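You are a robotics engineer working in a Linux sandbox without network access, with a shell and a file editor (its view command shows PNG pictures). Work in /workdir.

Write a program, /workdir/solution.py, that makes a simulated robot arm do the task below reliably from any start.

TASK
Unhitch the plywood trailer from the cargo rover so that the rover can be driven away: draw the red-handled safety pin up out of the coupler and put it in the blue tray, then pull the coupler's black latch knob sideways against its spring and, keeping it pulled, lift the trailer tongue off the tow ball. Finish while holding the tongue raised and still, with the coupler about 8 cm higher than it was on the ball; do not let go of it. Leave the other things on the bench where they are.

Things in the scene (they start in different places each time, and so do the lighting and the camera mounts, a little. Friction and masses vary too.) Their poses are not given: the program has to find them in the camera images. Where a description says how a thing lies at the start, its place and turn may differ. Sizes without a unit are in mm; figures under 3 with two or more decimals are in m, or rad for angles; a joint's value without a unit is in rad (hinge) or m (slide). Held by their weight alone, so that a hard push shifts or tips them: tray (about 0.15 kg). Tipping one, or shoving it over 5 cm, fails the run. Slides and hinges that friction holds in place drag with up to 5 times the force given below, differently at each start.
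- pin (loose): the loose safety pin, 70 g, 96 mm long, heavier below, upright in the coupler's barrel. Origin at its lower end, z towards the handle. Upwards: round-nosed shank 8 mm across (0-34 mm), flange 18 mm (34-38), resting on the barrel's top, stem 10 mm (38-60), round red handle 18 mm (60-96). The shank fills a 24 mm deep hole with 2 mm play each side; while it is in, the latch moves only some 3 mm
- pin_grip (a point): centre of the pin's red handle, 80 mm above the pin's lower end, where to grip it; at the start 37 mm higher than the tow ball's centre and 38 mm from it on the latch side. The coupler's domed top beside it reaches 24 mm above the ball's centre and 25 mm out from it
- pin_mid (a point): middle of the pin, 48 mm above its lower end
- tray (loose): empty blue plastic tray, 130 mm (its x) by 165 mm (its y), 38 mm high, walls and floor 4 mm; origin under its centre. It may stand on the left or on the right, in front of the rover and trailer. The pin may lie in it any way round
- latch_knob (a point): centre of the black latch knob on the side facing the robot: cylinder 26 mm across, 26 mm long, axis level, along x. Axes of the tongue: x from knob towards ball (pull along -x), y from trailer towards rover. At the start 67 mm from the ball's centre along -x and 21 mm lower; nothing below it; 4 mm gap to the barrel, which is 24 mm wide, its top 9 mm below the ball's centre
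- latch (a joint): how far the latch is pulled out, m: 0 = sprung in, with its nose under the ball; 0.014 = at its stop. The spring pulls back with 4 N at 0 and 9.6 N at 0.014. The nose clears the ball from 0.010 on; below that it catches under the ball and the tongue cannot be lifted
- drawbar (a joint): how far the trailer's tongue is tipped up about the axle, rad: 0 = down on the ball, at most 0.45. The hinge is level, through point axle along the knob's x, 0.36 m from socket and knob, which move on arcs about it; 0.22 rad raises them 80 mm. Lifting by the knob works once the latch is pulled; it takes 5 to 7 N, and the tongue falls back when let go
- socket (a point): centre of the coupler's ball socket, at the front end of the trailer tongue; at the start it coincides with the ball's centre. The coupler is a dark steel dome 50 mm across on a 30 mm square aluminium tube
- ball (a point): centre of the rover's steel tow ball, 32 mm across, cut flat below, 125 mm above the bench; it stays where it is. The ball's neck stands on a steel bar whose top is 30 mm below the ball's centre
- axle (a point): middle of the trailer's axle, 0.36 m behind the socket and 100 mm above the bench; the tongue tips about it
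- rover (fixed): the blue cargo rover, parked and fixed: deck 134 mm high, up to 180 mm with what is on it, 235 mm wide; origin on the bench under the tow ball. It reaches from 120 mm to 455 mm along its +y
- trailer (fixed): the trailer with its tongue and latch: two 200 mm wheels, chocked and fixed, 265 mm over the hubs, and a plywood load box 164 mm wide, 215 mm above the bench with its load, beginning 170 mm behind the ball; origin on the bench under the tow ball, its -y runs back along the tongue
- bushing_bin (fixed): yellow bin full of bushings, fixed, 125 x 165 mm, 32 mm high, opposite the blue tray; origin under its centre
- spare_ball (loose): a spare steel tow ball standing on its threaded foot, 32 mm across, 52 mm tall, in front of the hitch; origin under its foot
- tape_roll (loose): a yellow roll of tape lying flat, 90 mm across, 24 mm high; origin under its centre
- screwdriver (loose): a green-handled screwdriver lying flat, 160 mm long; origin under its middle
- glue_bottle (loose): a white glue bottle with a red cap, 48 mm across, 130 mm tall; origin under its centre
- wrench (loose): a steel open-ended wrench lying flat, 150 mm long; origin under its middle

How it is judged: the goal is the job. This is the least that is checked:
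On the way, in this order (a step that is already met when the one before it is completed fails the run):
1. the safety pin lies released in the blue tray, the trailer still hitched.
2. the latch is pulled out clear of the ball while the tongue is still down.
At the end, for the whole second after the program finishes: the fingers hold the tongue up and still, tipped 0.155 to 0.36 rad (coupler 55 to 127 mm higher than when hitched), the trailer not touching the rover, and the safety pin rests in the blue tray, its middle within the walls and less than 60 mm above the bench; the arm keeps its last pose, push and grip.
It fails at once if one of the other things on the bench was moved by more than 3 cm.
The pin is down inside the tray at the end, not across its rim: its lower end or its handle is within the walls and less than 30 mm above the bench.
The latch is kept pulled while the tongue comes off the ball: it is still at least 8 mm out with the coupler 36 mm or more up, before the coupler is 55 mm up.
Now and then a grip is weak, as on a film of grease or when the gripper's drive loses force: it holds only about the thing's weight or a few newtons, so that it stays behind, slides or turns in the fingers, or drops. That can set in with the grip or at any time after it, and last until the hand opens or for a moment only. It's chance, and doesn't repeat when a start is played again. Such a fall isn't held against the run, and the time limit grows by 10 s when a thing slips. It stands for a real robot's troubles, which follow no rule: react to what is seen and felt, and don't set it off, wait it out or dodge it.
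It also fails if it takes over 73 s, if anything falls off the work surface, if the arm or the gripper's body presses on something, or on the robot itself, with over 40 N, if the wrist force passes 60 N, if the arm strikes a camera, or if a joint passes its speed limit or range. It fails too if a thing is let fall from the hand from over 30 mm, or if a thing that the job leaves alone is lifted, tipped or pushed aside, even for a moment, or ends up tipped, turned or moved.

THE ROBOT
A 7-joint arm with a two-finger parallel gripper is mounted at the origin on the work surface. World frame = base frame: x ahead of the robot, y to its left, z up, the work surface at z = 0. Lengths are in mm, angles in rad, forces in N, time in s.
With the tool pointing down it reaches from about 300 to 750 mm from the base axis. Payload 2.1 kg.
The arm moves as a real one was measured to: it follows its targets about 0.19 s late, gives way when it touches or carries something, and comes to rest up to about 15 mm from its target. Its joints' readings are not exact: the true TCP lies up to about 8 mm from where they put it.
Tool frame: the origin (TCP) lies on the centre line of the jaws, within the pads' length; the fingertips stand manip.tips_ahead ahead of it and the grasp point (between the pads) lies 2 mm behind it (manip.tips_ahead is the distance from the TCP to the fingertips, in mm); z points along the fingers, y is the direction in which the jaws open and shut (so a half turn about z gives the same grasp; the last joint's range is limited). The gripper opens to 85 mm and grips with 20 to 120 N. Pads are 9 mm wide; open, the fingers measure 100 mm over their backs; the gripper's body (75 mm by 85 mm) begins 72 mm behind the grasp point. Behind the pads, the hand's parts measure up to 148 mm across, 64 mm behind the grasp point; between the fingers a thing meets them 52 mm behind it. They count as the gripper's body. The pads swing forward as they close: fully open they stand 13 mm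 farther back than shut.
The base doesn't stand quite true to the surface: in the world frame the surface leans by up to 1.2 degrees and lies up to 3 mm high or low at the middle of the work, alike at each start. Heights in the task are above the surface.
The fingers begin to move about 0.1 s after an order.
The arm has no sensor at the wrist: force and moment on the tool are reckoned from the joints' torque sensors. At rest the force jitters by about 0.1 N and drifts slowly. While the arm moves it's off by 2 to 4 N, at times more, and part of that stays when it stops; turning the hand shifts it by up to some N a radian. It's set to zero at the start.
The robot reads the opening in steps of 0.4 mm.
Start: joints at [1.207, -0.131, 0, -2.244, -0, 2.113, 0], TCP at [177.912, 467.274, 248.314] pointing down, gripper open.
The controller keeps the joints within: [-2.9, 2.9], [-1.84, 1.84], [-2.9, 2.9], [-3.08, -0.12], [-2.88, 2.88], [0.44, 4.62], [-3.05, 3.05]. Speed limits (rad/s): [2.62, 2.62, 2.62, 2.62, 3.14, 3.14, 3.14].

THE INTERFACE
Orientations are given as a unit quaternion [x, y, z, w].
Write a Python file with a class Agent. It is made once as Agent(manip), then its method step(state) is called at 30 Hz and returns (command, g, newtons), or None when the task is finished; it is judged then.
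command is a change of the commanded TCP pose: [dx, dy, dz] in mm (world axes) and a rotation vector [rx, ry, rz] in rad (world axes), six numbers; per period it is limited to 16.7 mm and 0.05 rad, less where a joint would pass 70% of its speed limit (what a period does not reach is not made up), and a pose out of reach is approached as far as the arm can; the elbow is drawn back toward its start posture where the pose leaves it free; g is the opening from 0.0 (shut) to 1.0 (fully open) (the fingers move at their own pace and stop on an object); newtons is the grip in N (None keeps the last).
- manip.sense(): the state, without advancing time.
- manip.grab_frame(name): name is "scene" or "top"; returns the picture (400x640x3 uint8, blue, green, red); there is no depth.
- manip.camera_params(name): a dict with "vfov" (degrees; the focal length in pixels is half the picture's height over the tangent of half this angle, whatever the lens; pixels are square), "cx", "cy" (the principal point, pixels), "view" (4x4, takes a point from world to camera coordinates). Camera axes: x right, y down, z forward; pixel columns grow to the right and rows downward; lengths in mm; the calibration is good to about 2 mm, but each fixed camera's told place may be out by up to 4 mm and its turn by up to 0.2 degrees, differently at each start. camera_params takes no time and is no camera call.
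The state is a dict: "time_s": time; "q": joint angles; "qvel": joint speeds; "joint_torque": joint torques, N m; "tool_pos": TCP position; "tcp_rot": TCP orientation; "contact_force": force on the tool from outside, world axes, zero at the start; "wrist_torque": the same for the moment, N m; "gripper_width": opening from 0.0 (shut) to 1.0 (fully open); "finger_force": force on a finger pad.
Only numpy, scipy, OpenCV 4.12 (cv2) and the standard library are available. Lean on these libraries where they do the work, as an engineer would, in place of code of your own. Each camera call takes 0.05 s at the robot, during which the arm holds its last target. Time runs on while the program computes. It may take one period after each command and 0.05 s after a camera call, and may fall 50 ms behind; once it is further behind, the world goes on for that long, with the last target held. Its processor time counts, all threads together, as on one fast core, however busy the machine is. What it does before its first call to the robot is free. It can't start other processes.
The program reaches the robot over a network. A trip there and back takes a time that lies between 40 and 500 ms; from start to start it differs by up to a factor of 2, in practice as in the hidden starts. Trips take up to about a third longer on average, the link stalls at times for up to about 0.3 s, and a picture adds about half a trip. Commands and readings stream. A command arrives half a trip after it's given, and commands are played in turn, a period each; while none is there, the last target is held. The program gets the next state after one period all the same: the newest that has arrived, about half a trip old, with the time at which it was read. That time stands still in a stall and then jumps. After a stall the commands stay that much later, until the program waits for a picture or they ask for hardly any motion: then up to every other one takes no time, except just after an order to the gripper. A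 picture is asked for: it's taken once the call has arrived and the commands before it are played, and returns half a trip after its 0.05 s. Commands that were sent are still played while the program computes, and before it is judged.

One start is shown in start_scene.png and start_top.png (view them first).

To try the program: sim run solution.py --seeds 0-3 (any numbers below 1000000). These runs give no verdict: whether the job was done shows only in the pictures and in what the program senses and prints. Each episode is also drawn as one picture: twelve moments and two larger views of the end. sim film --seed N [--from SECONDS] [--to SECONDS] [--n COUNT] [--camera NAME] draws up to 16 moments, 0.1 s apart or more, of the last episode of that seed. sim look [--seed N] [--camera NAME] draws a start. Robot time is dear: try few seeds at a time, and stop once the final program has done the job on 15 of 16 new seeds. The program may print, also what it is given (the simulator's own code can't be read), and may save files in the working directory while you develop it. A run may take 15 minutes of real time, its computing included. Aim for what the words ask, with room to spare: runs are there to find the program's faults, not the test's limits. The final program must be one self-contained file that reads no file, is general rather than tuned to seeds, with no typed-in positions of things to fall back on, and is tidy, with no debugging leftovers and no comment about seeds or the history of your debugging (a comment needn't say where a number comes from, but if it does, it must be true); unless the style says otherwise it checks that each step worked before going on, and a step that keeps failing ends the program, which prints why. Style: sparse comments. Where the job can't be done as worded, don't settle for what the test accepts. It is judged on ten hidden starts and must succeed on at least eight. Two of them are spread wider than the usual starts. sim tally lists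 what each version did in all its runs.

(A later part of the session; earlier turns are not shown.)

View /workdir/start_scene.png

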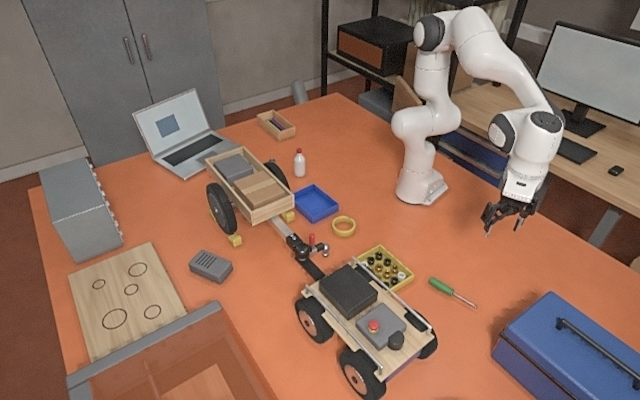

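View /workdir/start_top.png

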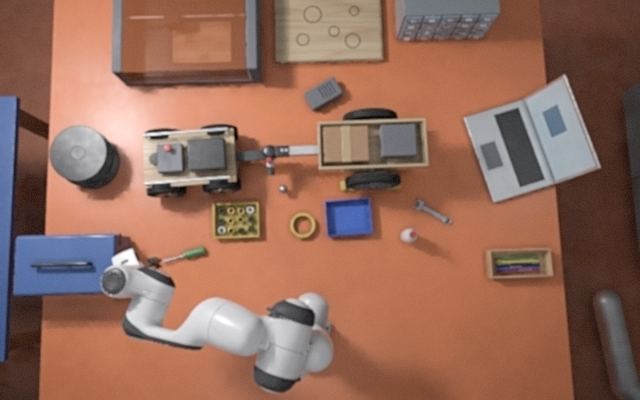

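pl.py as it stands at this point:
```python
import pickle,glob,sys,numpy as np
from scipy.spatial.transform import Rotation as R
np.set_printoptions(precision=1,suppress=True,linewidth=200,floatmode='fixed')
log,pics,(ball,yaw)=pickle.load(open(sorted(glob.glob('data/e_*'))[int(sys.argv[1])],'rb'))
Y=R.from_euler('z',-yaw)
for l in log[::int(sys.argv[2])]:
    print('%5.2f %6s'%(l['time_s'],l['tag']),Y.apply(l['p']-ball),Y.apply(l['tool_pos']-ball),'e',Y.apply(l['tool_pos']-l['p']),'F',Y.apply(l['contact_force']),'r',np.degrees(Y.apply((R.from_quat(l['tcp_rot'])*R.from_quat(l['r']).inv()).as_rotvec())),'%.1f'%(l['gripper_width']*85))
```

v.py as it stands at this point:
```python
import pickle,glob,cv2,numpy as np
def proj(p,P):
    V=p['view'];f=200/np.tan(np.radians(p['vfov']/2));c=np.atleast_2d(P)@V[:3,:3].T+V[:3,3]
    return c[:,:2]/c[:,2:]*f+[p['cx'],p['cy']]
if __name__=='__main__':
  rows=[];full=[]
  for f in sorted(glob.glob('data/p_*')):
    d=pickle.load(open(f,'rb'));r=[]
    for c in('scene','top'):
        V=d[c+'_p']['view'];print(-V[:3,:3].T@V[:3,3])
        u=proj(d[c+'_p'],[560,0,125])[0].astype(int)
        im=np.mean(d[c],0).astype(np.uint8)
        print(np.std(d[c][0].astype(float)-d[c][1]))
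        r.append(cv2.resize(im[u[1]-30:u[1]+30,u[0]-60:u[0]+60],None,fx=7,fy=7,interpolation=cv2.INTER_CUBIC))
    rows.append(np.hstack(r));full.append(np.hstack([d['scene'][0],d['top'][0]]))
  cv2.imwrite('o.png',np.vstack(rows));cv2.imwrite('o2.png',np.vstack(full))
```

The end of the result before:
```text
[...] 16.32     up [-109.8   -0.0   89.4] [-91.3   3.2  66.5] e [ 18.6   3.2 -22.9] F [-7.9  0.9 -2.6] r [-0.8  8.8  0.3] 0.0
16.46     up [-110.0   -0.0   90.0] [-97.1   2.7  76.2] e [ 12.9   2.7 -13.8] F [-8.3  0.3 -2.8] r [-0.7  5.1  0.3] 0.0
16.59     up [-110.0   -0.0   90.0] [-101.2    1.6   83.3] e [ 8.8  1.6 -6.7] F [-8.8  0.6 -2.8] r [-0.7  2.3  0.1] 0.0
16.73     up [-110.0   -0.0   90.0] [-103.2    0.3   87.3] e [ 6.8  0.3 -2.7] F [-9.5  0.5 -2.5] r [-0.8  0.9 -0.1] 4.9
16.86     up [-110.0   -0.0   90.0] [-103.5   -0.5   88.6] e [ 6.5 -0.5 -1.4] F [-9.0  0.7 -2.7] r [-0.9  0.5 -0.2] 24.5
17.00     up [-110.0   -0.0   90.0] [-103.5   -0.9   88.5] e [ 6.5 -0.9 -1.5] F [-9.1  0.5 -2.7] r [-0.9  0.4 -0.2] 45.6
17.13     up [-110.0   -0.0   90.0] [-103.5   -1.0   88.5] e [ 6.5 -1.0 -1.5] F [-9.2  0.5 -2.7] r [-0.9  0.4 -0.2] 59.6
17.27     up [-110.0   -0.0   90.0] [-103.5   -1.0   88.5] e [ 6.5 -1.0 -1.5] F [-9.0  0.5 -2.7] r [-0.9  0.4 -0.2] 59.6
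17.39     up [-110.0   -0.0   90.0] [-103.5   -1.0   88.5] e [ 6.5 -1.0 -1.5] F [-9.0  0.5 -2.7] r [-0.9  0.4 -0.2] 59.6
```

```bash
cd /workdir; python3 pl.py -2 6 | sed -n 18,70p; cat > pv.py <<'E'
import pickle,glob,cv2,numpy as np
from v import proj
rows=[]
for f in sorted(glob.glob('data/e_*'))[-2:]:
    log,pics,(ball,yaw)=pickle.load(open(f,'rb'))
    for c in('scene','top'):
        r=[]
        for p in pics:
            im,pa=p[c];u=proj(pa,ball+[-80,0,80])[0].astype(int)
            r.append(cv2.resize(im[max(u[1]-55,0):u[1]+55,u[0]-75:u[0]+75],(600,440),interpolation=cv2.INTER_CUBIC))
        rows.append(np.hstack(r))
cv2.imwrite('o.png',np.vstack(rows))
E
python3 pv.py
```

View /workdir/o.png

View /workdir/pics/film_6_1.png

```text
 4.52     go [-110.0    0.0  140.0] [-115.1   -1.0  141.5] e [-5.1 -1.0  1.5] F [-1.4 -1.5  1.4] r [-0.7  0.5 -0.4] 0.0
 4.72   down [-110.1    0.0  138.1] [-115.2   -1.1  141.5] e [-5.2 -1.1  3.4] F [-1.1 -1.4  1.6] r [-0.7  0.6 -0.4] 0.0
 4.92   down [-110.5    0.0  124.2] [-115.4   -1.1  141.3] e [-4.9 -1.1 17.1] F [-1.1 -1.4  1.7] r [-0.7  0.6 -0.4] 0.0
 5.11   down [-111.3    0.0  100.6] [-115.0   -1.4  140.1] e [-3.8 -1.4 39.5] F [-1.0 -1.4  1.5] r [-0.8  0.7 -0.4] 0.0
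 5.32   down [-112.3    0.0   71.6] [-112.0   -1.9  132.0] e [ 0.3 -1.9 60.4] F [-1.7 -1.3  1.7] r [-0.8  0.5 -0.4] 0.0
 5.52   down [-113.2    0.0   41.5] [-111.2   -2.0  109.1] e [ 2.0 -2.0 67.6] F [-2.6 -1.3  1.1] r [-0.8  0.4 -0.3] 0.0
 5.72   down [-114.1    0.0   14.7] [-112.1   -1.7   79.2] e [ 2.0 -1.7 64.5] F [-1.7 -2.2  1.1] r [-0.8  0.5 -0.3] 0.0
 5.92   down [-114.8    0.0   -4.6] [-113.4   -1.5   48.8] e [ 1.3 -1.5 53.4] F [-2.9 -0.9  0.7] r [-0.8  0.5 -0.3] 0.0
 6.12   down [-115.0    0.0  -12.0] [-114.7   -1.3   21.5] e [ 0.3 -1.3 33.5] F [-2.1 -1.1  0.3] r [-0.7  0.6 -0.3] 0.0
 6.32   down [-115.0    0.0  -12.0] [-115.6   -1.2    0.9] e [-0.6 -1.2 12.9] F [-0.5 -2.8 -0.3] r [-0.7  0.7 -0.3] 0.0
 6.52   down [-115.0    0.0  -12.0] [-115.9   -1.4   -8.9] e [-0.9 -1.4  3.1] F [-2.7 -2.4 -0.4] r [-0.7  1.0 -0.3] 0.0
 6.71   down [-115.0    0.0  -12.0] [-115.9   -1.5   -9.7] e [-0.9 -1.5  2.3] F [-2.3 -2.2 -0.0] r [-0.7  1.0 -0.3] 0.0
 6.90   down [-115.0    0.0  -12.0] [-115.8   -1.6   -9.6] e [-0.8 -1.6  2.4] F [-2.3 -2.1 -0.1] r [-0.7  1.0 -0.3] 0.0
 7.11   down [-115.0    0.0  -12.0] [-115.8   -1.6   -9.6] e [-0.8 -1.6  2.4] F [-2.4 -2.1  0.0] r [-0.7  1.0 -0.3] 0.0
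 7.85  touch [-112.0    0.0  -12.0] [-115.8   -1.7   -9.6] e [-3.8 -1.7  2.4] F [-2.5 -2.0 -0.1] r [-0.7  1.0 -0.3] 0.0
 8.05  touch [-109.0    0.0  -12.0] [-115.5   -1.4   -9.5] e [-6.5 -1.4  2.5] F [-2.3 -2.1  0.0] r [-0.7  0.9 -0.3] 0.0
 8.26  touch [-106.0    0.0  -12.0] [-114.9   -0.8   -9.3] e [-8.9 -0.8  2.7] F [-2.8 -2.1 -0.1] r [-0.7  0.8 -0.3] 0.0
 8.45  touch [-103.0    0.0  -12.0] [-113.1   -0.6   -8.6] e [-10.1  -0.6   3.4] F [-2.1 -2.1 -0.4] r [-0.7  0.7 -0.3] 0.0
 8.66  touch [-100.0    0.0  -12.0] [-109.8   -0.7   -8.3] e [-9.8 -0.7  3.7] F [-2.4 -2.5 -0.4] r [-0.7  0.6 -0.3] 0.0
 8.86  touch [-97.0   0.0 -12.0] [-106.6   -0.8   -8.5] e [-9.6 -0.8  3.5] F [-2.1 -2.5 -0.2] r [-0.7  0.5 -0.2] 0.0
 9.06  touch [-94.0   0.0 -12.0] [-103.3   -0.9   -8.7] e [-9.3 -0.9  3.3] F [-2.0 -2.1 -0.4] r [-0.7  0.4 -0.2] 0.0
 9.27  touch [-91.0   0.0 -12.0] [-99.9  -1.0  -8.8] e [-8.9 -1.0  3.2] F [-2.2 -2.4 -0.6] r [-0.8  0.4 -0.2] 0.0
 9.46  touch [-88.0   0.0 -12.0] [-96.8  -1.1  -8.9] e [-8.8 -1.1  3.1] F [-2.5 -2.4  0.3] r [-0.8  0.3 -0.2] 0.0
 9.62  touch [-85.0   0.0 -12.0] [-94.1  -1.2  -8.9] e [-9.1 -1.2  3.1] F [-3.0 -2.3  0.3] r [-0.8  0.2 -0.2] 0.0
 9.87  touch [-82.0   0.0 -12.0] [-90.2  -1.3  -9.1] e [-8.2 -1.3  2.9] F [-2.8 -1.9  0.2] r [-0.8  0.1 -0.1] 0.0
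10.06  touch [-79.0   0.0 -12.0] [-88.4  -1.4  -9.4] e [-9.4 -1.4  2.6] F [-5.9 -1.8  2.5] r [-0.8  0.1 -0.1] -0.0
10.26  touch [-76.0   0.0 -12.0] [-88.3  -1.4  -9.4] e [-12.3  -1.4   2.6] F [-6.9 -2.0  2.1] r [-0.8  0.1 -0.1] -0.0
10.46  touch [-73.0   0.0 -12.0] [-88.2  -1.4  -9.4] e [-15.2  -1.4   2.6] F [-8.3 -1.9  2.8] r [-0.8  0.1 -0.1] -0.0
10.66  touch [-70.0   0.0 -12.0] [-88.1  -1.5  -9.3] e [-18.1  -1.5   2.7] F [-9.5 -1.7  3.3] r [-0.8  0.4 -0.1] -0.0
10.87  touch [-67.0   0.0 -12.0] [-88.0  -1.5  -9.3] e [-21.0  -1.5   2.7] F [-10.9  -2.0   3.8] r [-0.7  0.7 -0.1] -0.0
11.06  touch [-64.0   0.0 -12.0] [-88.0  -1.5  -9.2] e [-24.0  -1.5   2.8] F [-11.9  -2.2   4.3] r [-0.7  1.1 -0.1] -0.0
11.26  touch [-61.0   0.0 -12.0] [-87.9  -1.5  -9.2] e [-26.9  -1.5   2.8] F [-13.1  -2.1   5.3] r [-0.6  1.4 -0.1] -0.0
11.45   hold [-58.5   0.0 -12.0] [-87.8  -1.5  -9.1] e [-29.3  -1.5   2.9] F [-14.6  -2.4   5.8] r [-0.6  1.7 -0.1] -0.0
11.65   hold [-58.5   0.0 -12.0] [-87.7  -1.5  -9.1] e [-29.2  -1.5   2.9] F [-15.9  -2.3   6.4] r [-0.6  2.0 -0.1] -0.0
11.87   hold [-58.5   0.0 -12.0] [-87.7  -1.5  -9.0] e [-29.2  -1.5   3.0] F [-15.9  -2.1   6.8] r [-0.5  2.3 -0.1] -0.0
12.06   hold [-58.5   0.0 -12.0] [-87.7  -1.5  -9.0] e [-29.2  -1.5   3.0] F [-16.0  -2.4   6.8] r [-0.5  2.3 -0.1] -0.0
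12.24   hold [-58.5   0.0 -12.0] [-87.7  -1.5  -9.0] e [-29.2  -1.5   3.0] F [-15.9  -2.3   6.9] r [-0.5  2.3 -0.1] -0.0
12.95   back [-58.6   0.0 -12.0] [-87.7  -1.5  -9.0] e [-29.1  -1.5   3.0] F [-15.8  -2.4   6.9] r [-0.5  2.3 -0.1] -0.0
13.15   back [-61.9   0.0 -12.0] [-87.7  -1.5  -9.0] e [-25.7  -1.5   3.0] F [-15.8  -2.3   6.9] r [-0.5  2.3 -0.1] -0.0
13.34   back [-68.5   0.0 -12.0] [-87.7  -1.5  -9.0] e [-19.2  -1.5   3.0] F [-15.6  -2.3   6.9] r [-0.5  2.3 -0.2] -0.0
13.55   back [-75.9   0.0 -12.0] [-87.8  -1.6  -9.1] e [-11.9  -1.6   2.9] F [-14.6  -2.0   7.3] r [-0.5  2.3 -0.2] -0.0
13.75   back [-81.6   0.0 -12.0] [-88.1  -1.6  -9.2] e [-6.4 -1.6  2.8] F [-11.5  -1.7   7.2] r [-0.5  2.3 -0.2] -0.0
13.94   back [-83.5   0.0 -12.0] [-88.4  -1.5  -9.2] e [-4.9 -1.5  2.8] F [-7.2 -2.2  4.6] r [-0.5  2.4 -0.2] -0.0
14.15   back [-83.5   0.0 -12.0] [-88.5  -1.5  -9.2] e [-5.0 -1.5  2.8] F [-6.5 -2.0  4.3] r [-0.5  2.2 -0.2] -0.0
14.36   back [-83.5   0.0 -12.0] [-88.5  -1.5  -9.2] e [-5.0 -1.5  2.8] F [-6.4 -2.0  4.3] r [-0.5  2.1 -0.2] -0.0
14.54     up [-84.1   0.0  -9.7] [-88.5  -1.5  -9.2] e [-4.4 -1.5  0.5] F [-6.5 -1.9  4.2] r [-0.5  3.0 -0.2] -0.0
14.76     up [-86.8   0.0   0.9] [-88.3  -1.6  -9.2] e [ -1.5  -1.6 -10.1] F [-6.9 -1.6  3.6] r [-0.5  6.9 -0.2] -0.0
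14.96     up [-91.2   0.0  17.5] [-88.2  -1.5  -9.1] e [  3.0  -1.5 -26.6] F [-6.2 -1.6 -1.5] r [-0.4 11.2 -0.3] -0.0
15.15     up [-96.3   0.0  37.3] [-87.7  -1.3  -6.3] e [  8.6  -1.3 -43.6] F [-6.0 -1.6 -3.0] r [-0.2 14.1 -0.3] 0.0
15.35     up [-101.5    0.0   57.3] [-87.3  -0.9  10.8] e [ 14.2  -0.9 -46.5] F [-3.8 -0.7 -3.1] r [ 0.0 14.7 -0.3] 0.0
15.56     up [-106.0    0.0   74.7] [-84.5  -5.0  41.9] e [ 21.5  -5.0 -32.8] F [-3.0 -1.6  0.2] r [-0.3 11.8 -0.4] 0.0
15.73     up [-109.1    0.0   86.5] [-89.6  -6.4  62.2] e [ 19.5  -6.4 -24.3] F [-2.6 -2.3 -0.6] r [-0.6  9.7 -0.5] 0.0
15.95     up [-110.0    0.0   90.0] [-97.7  -6.4  78.6] e [ 12.3  -6.4 -11.4] F [-3.0 -1.2 -0.1] r [-0.7  4.7 -0.6] 0.0
```

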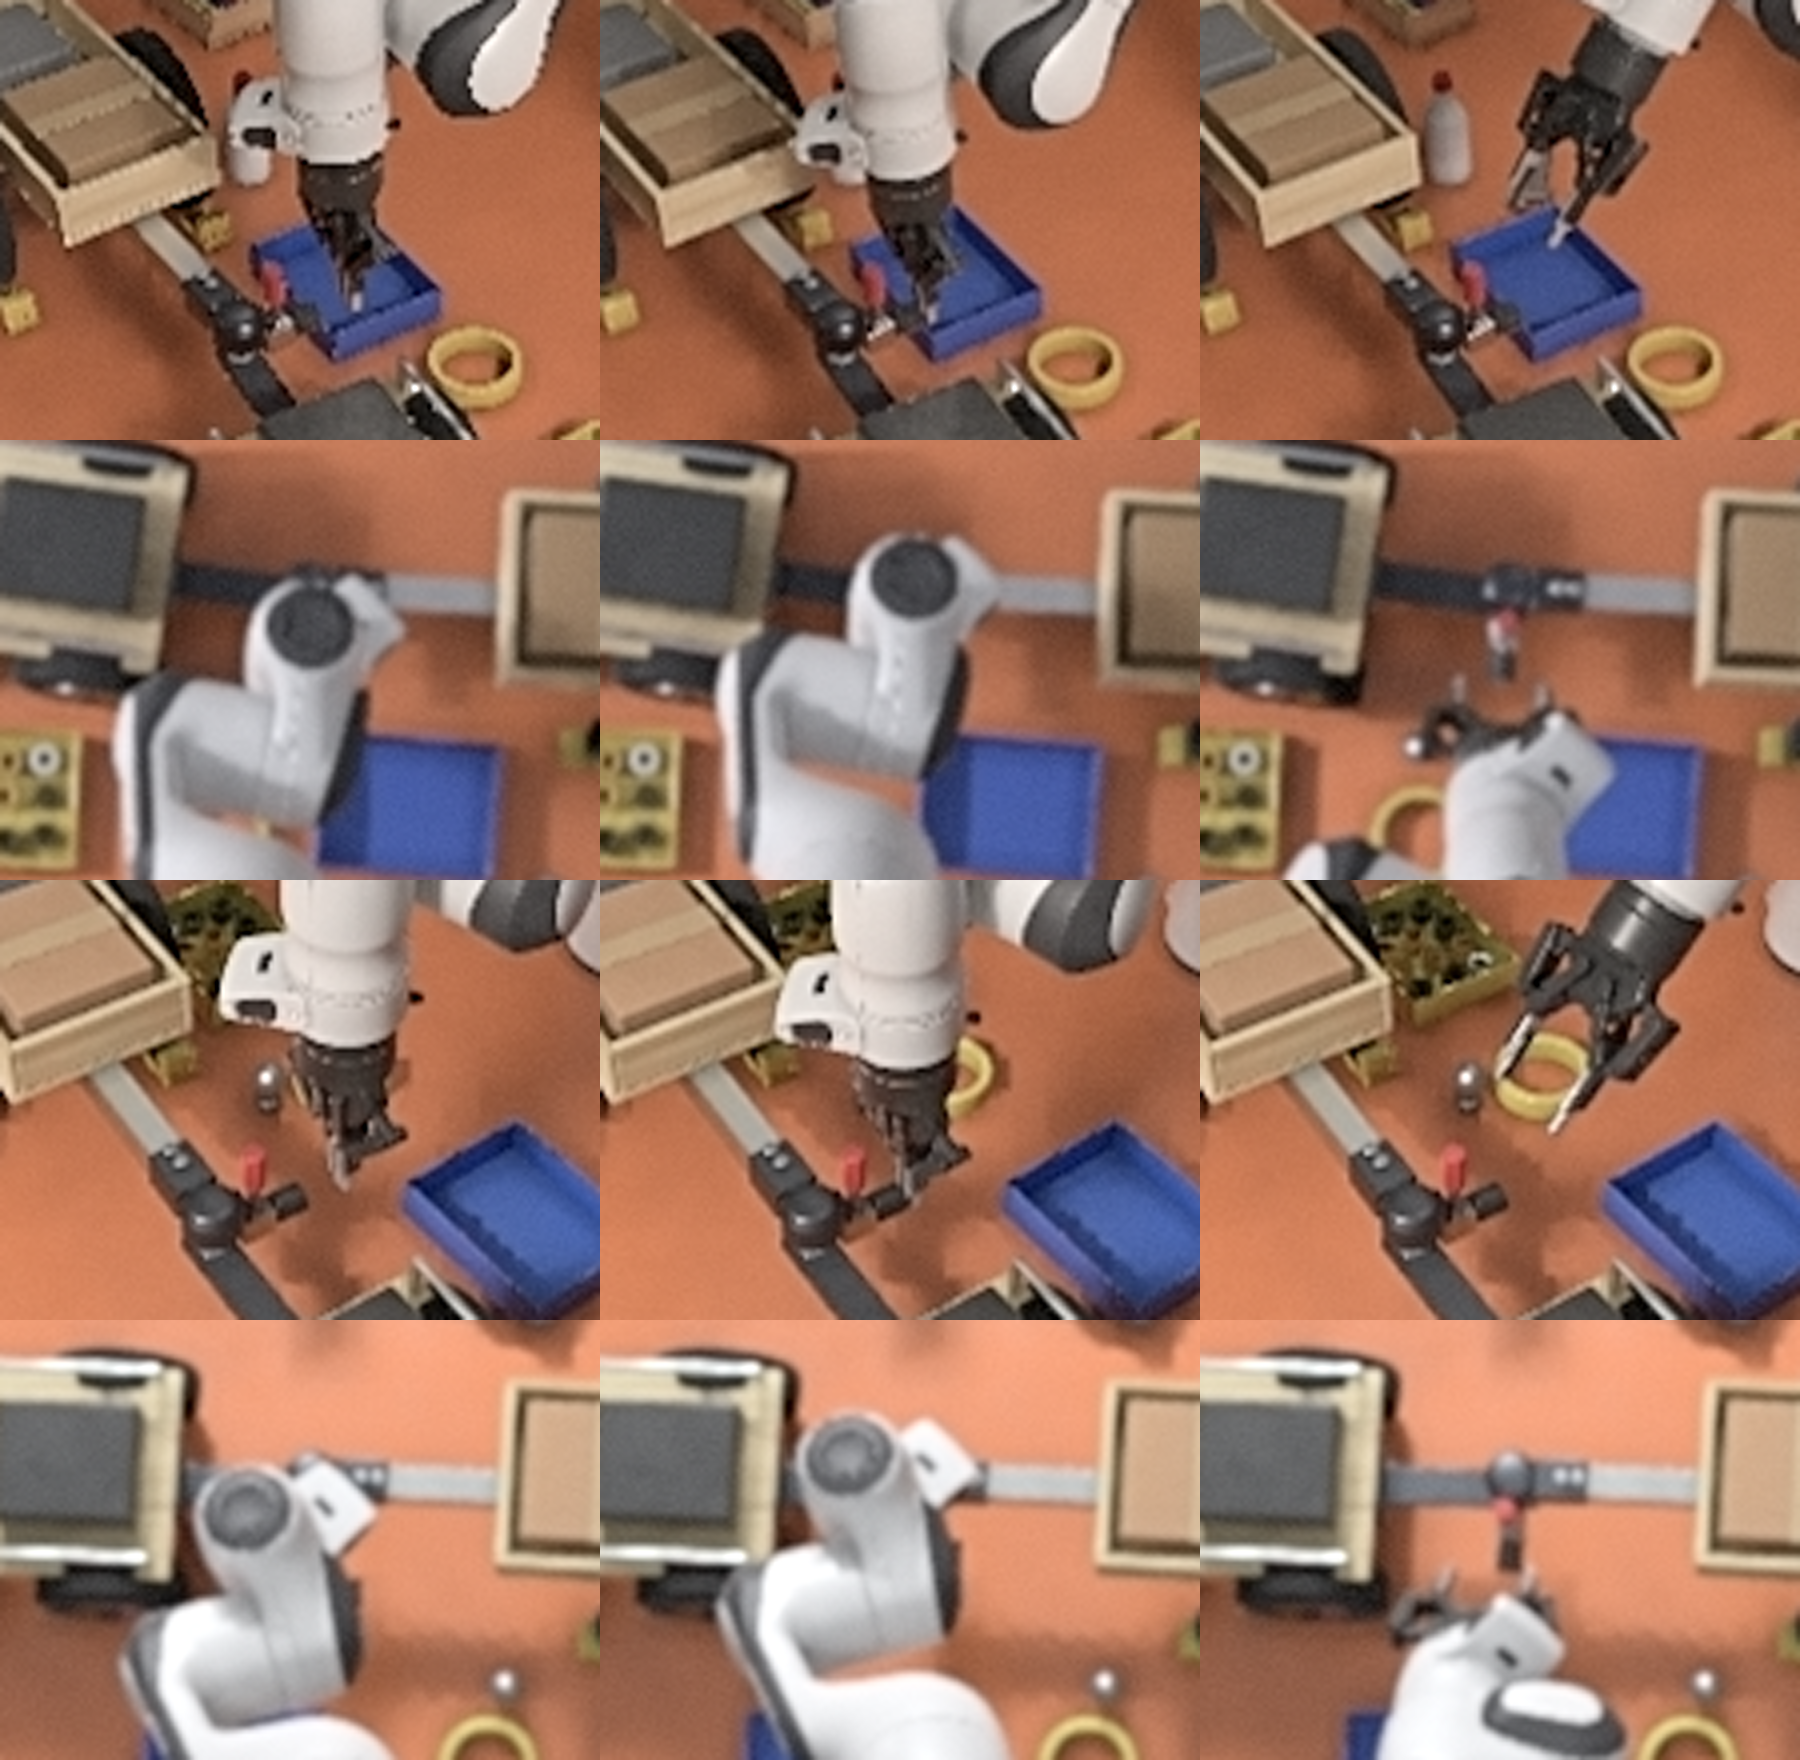

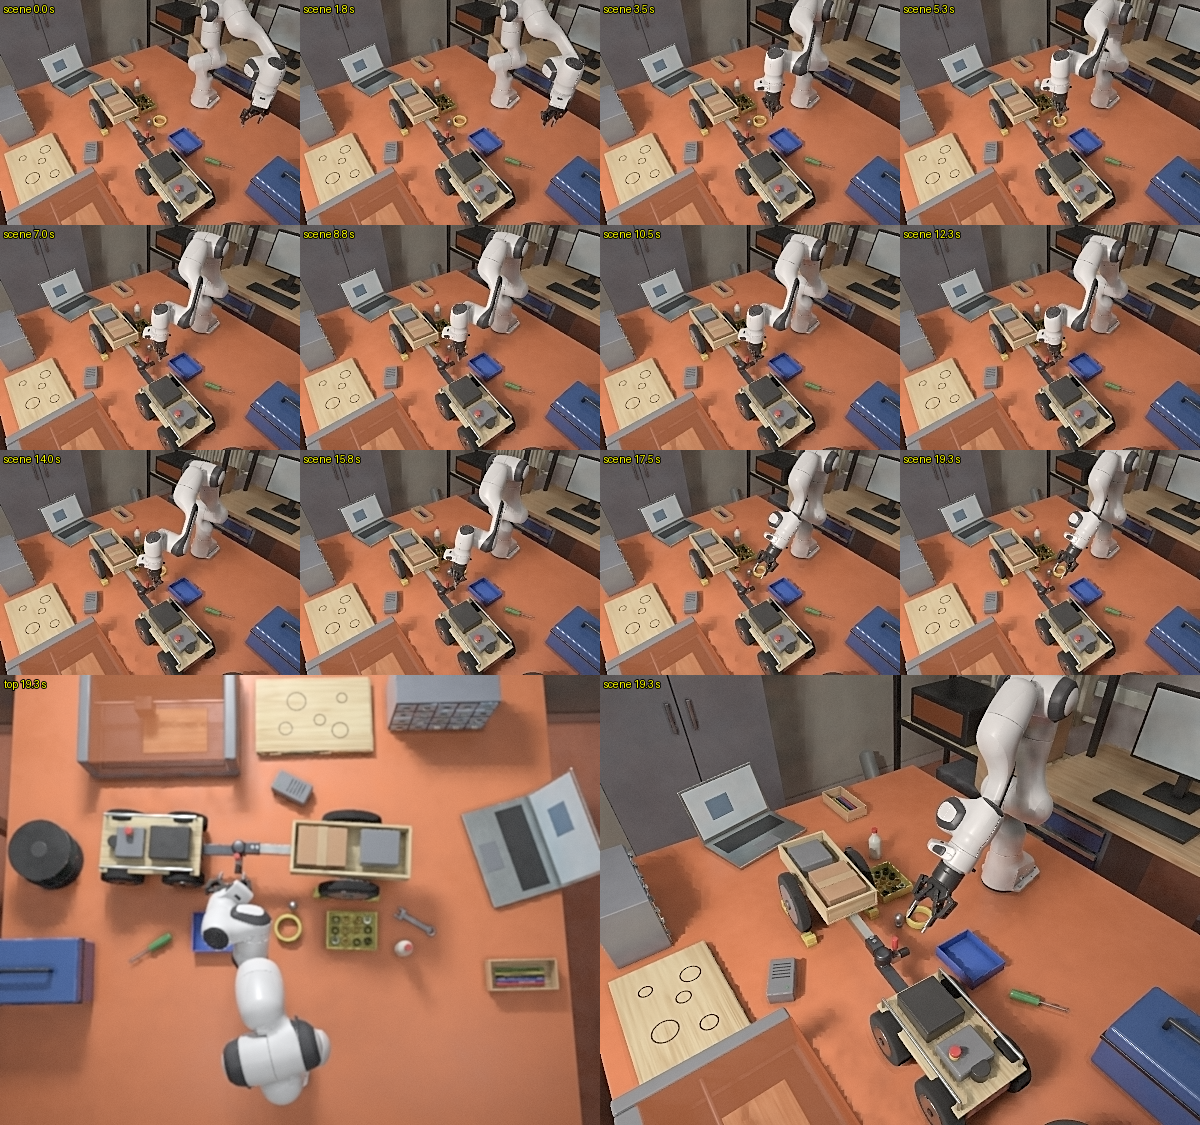

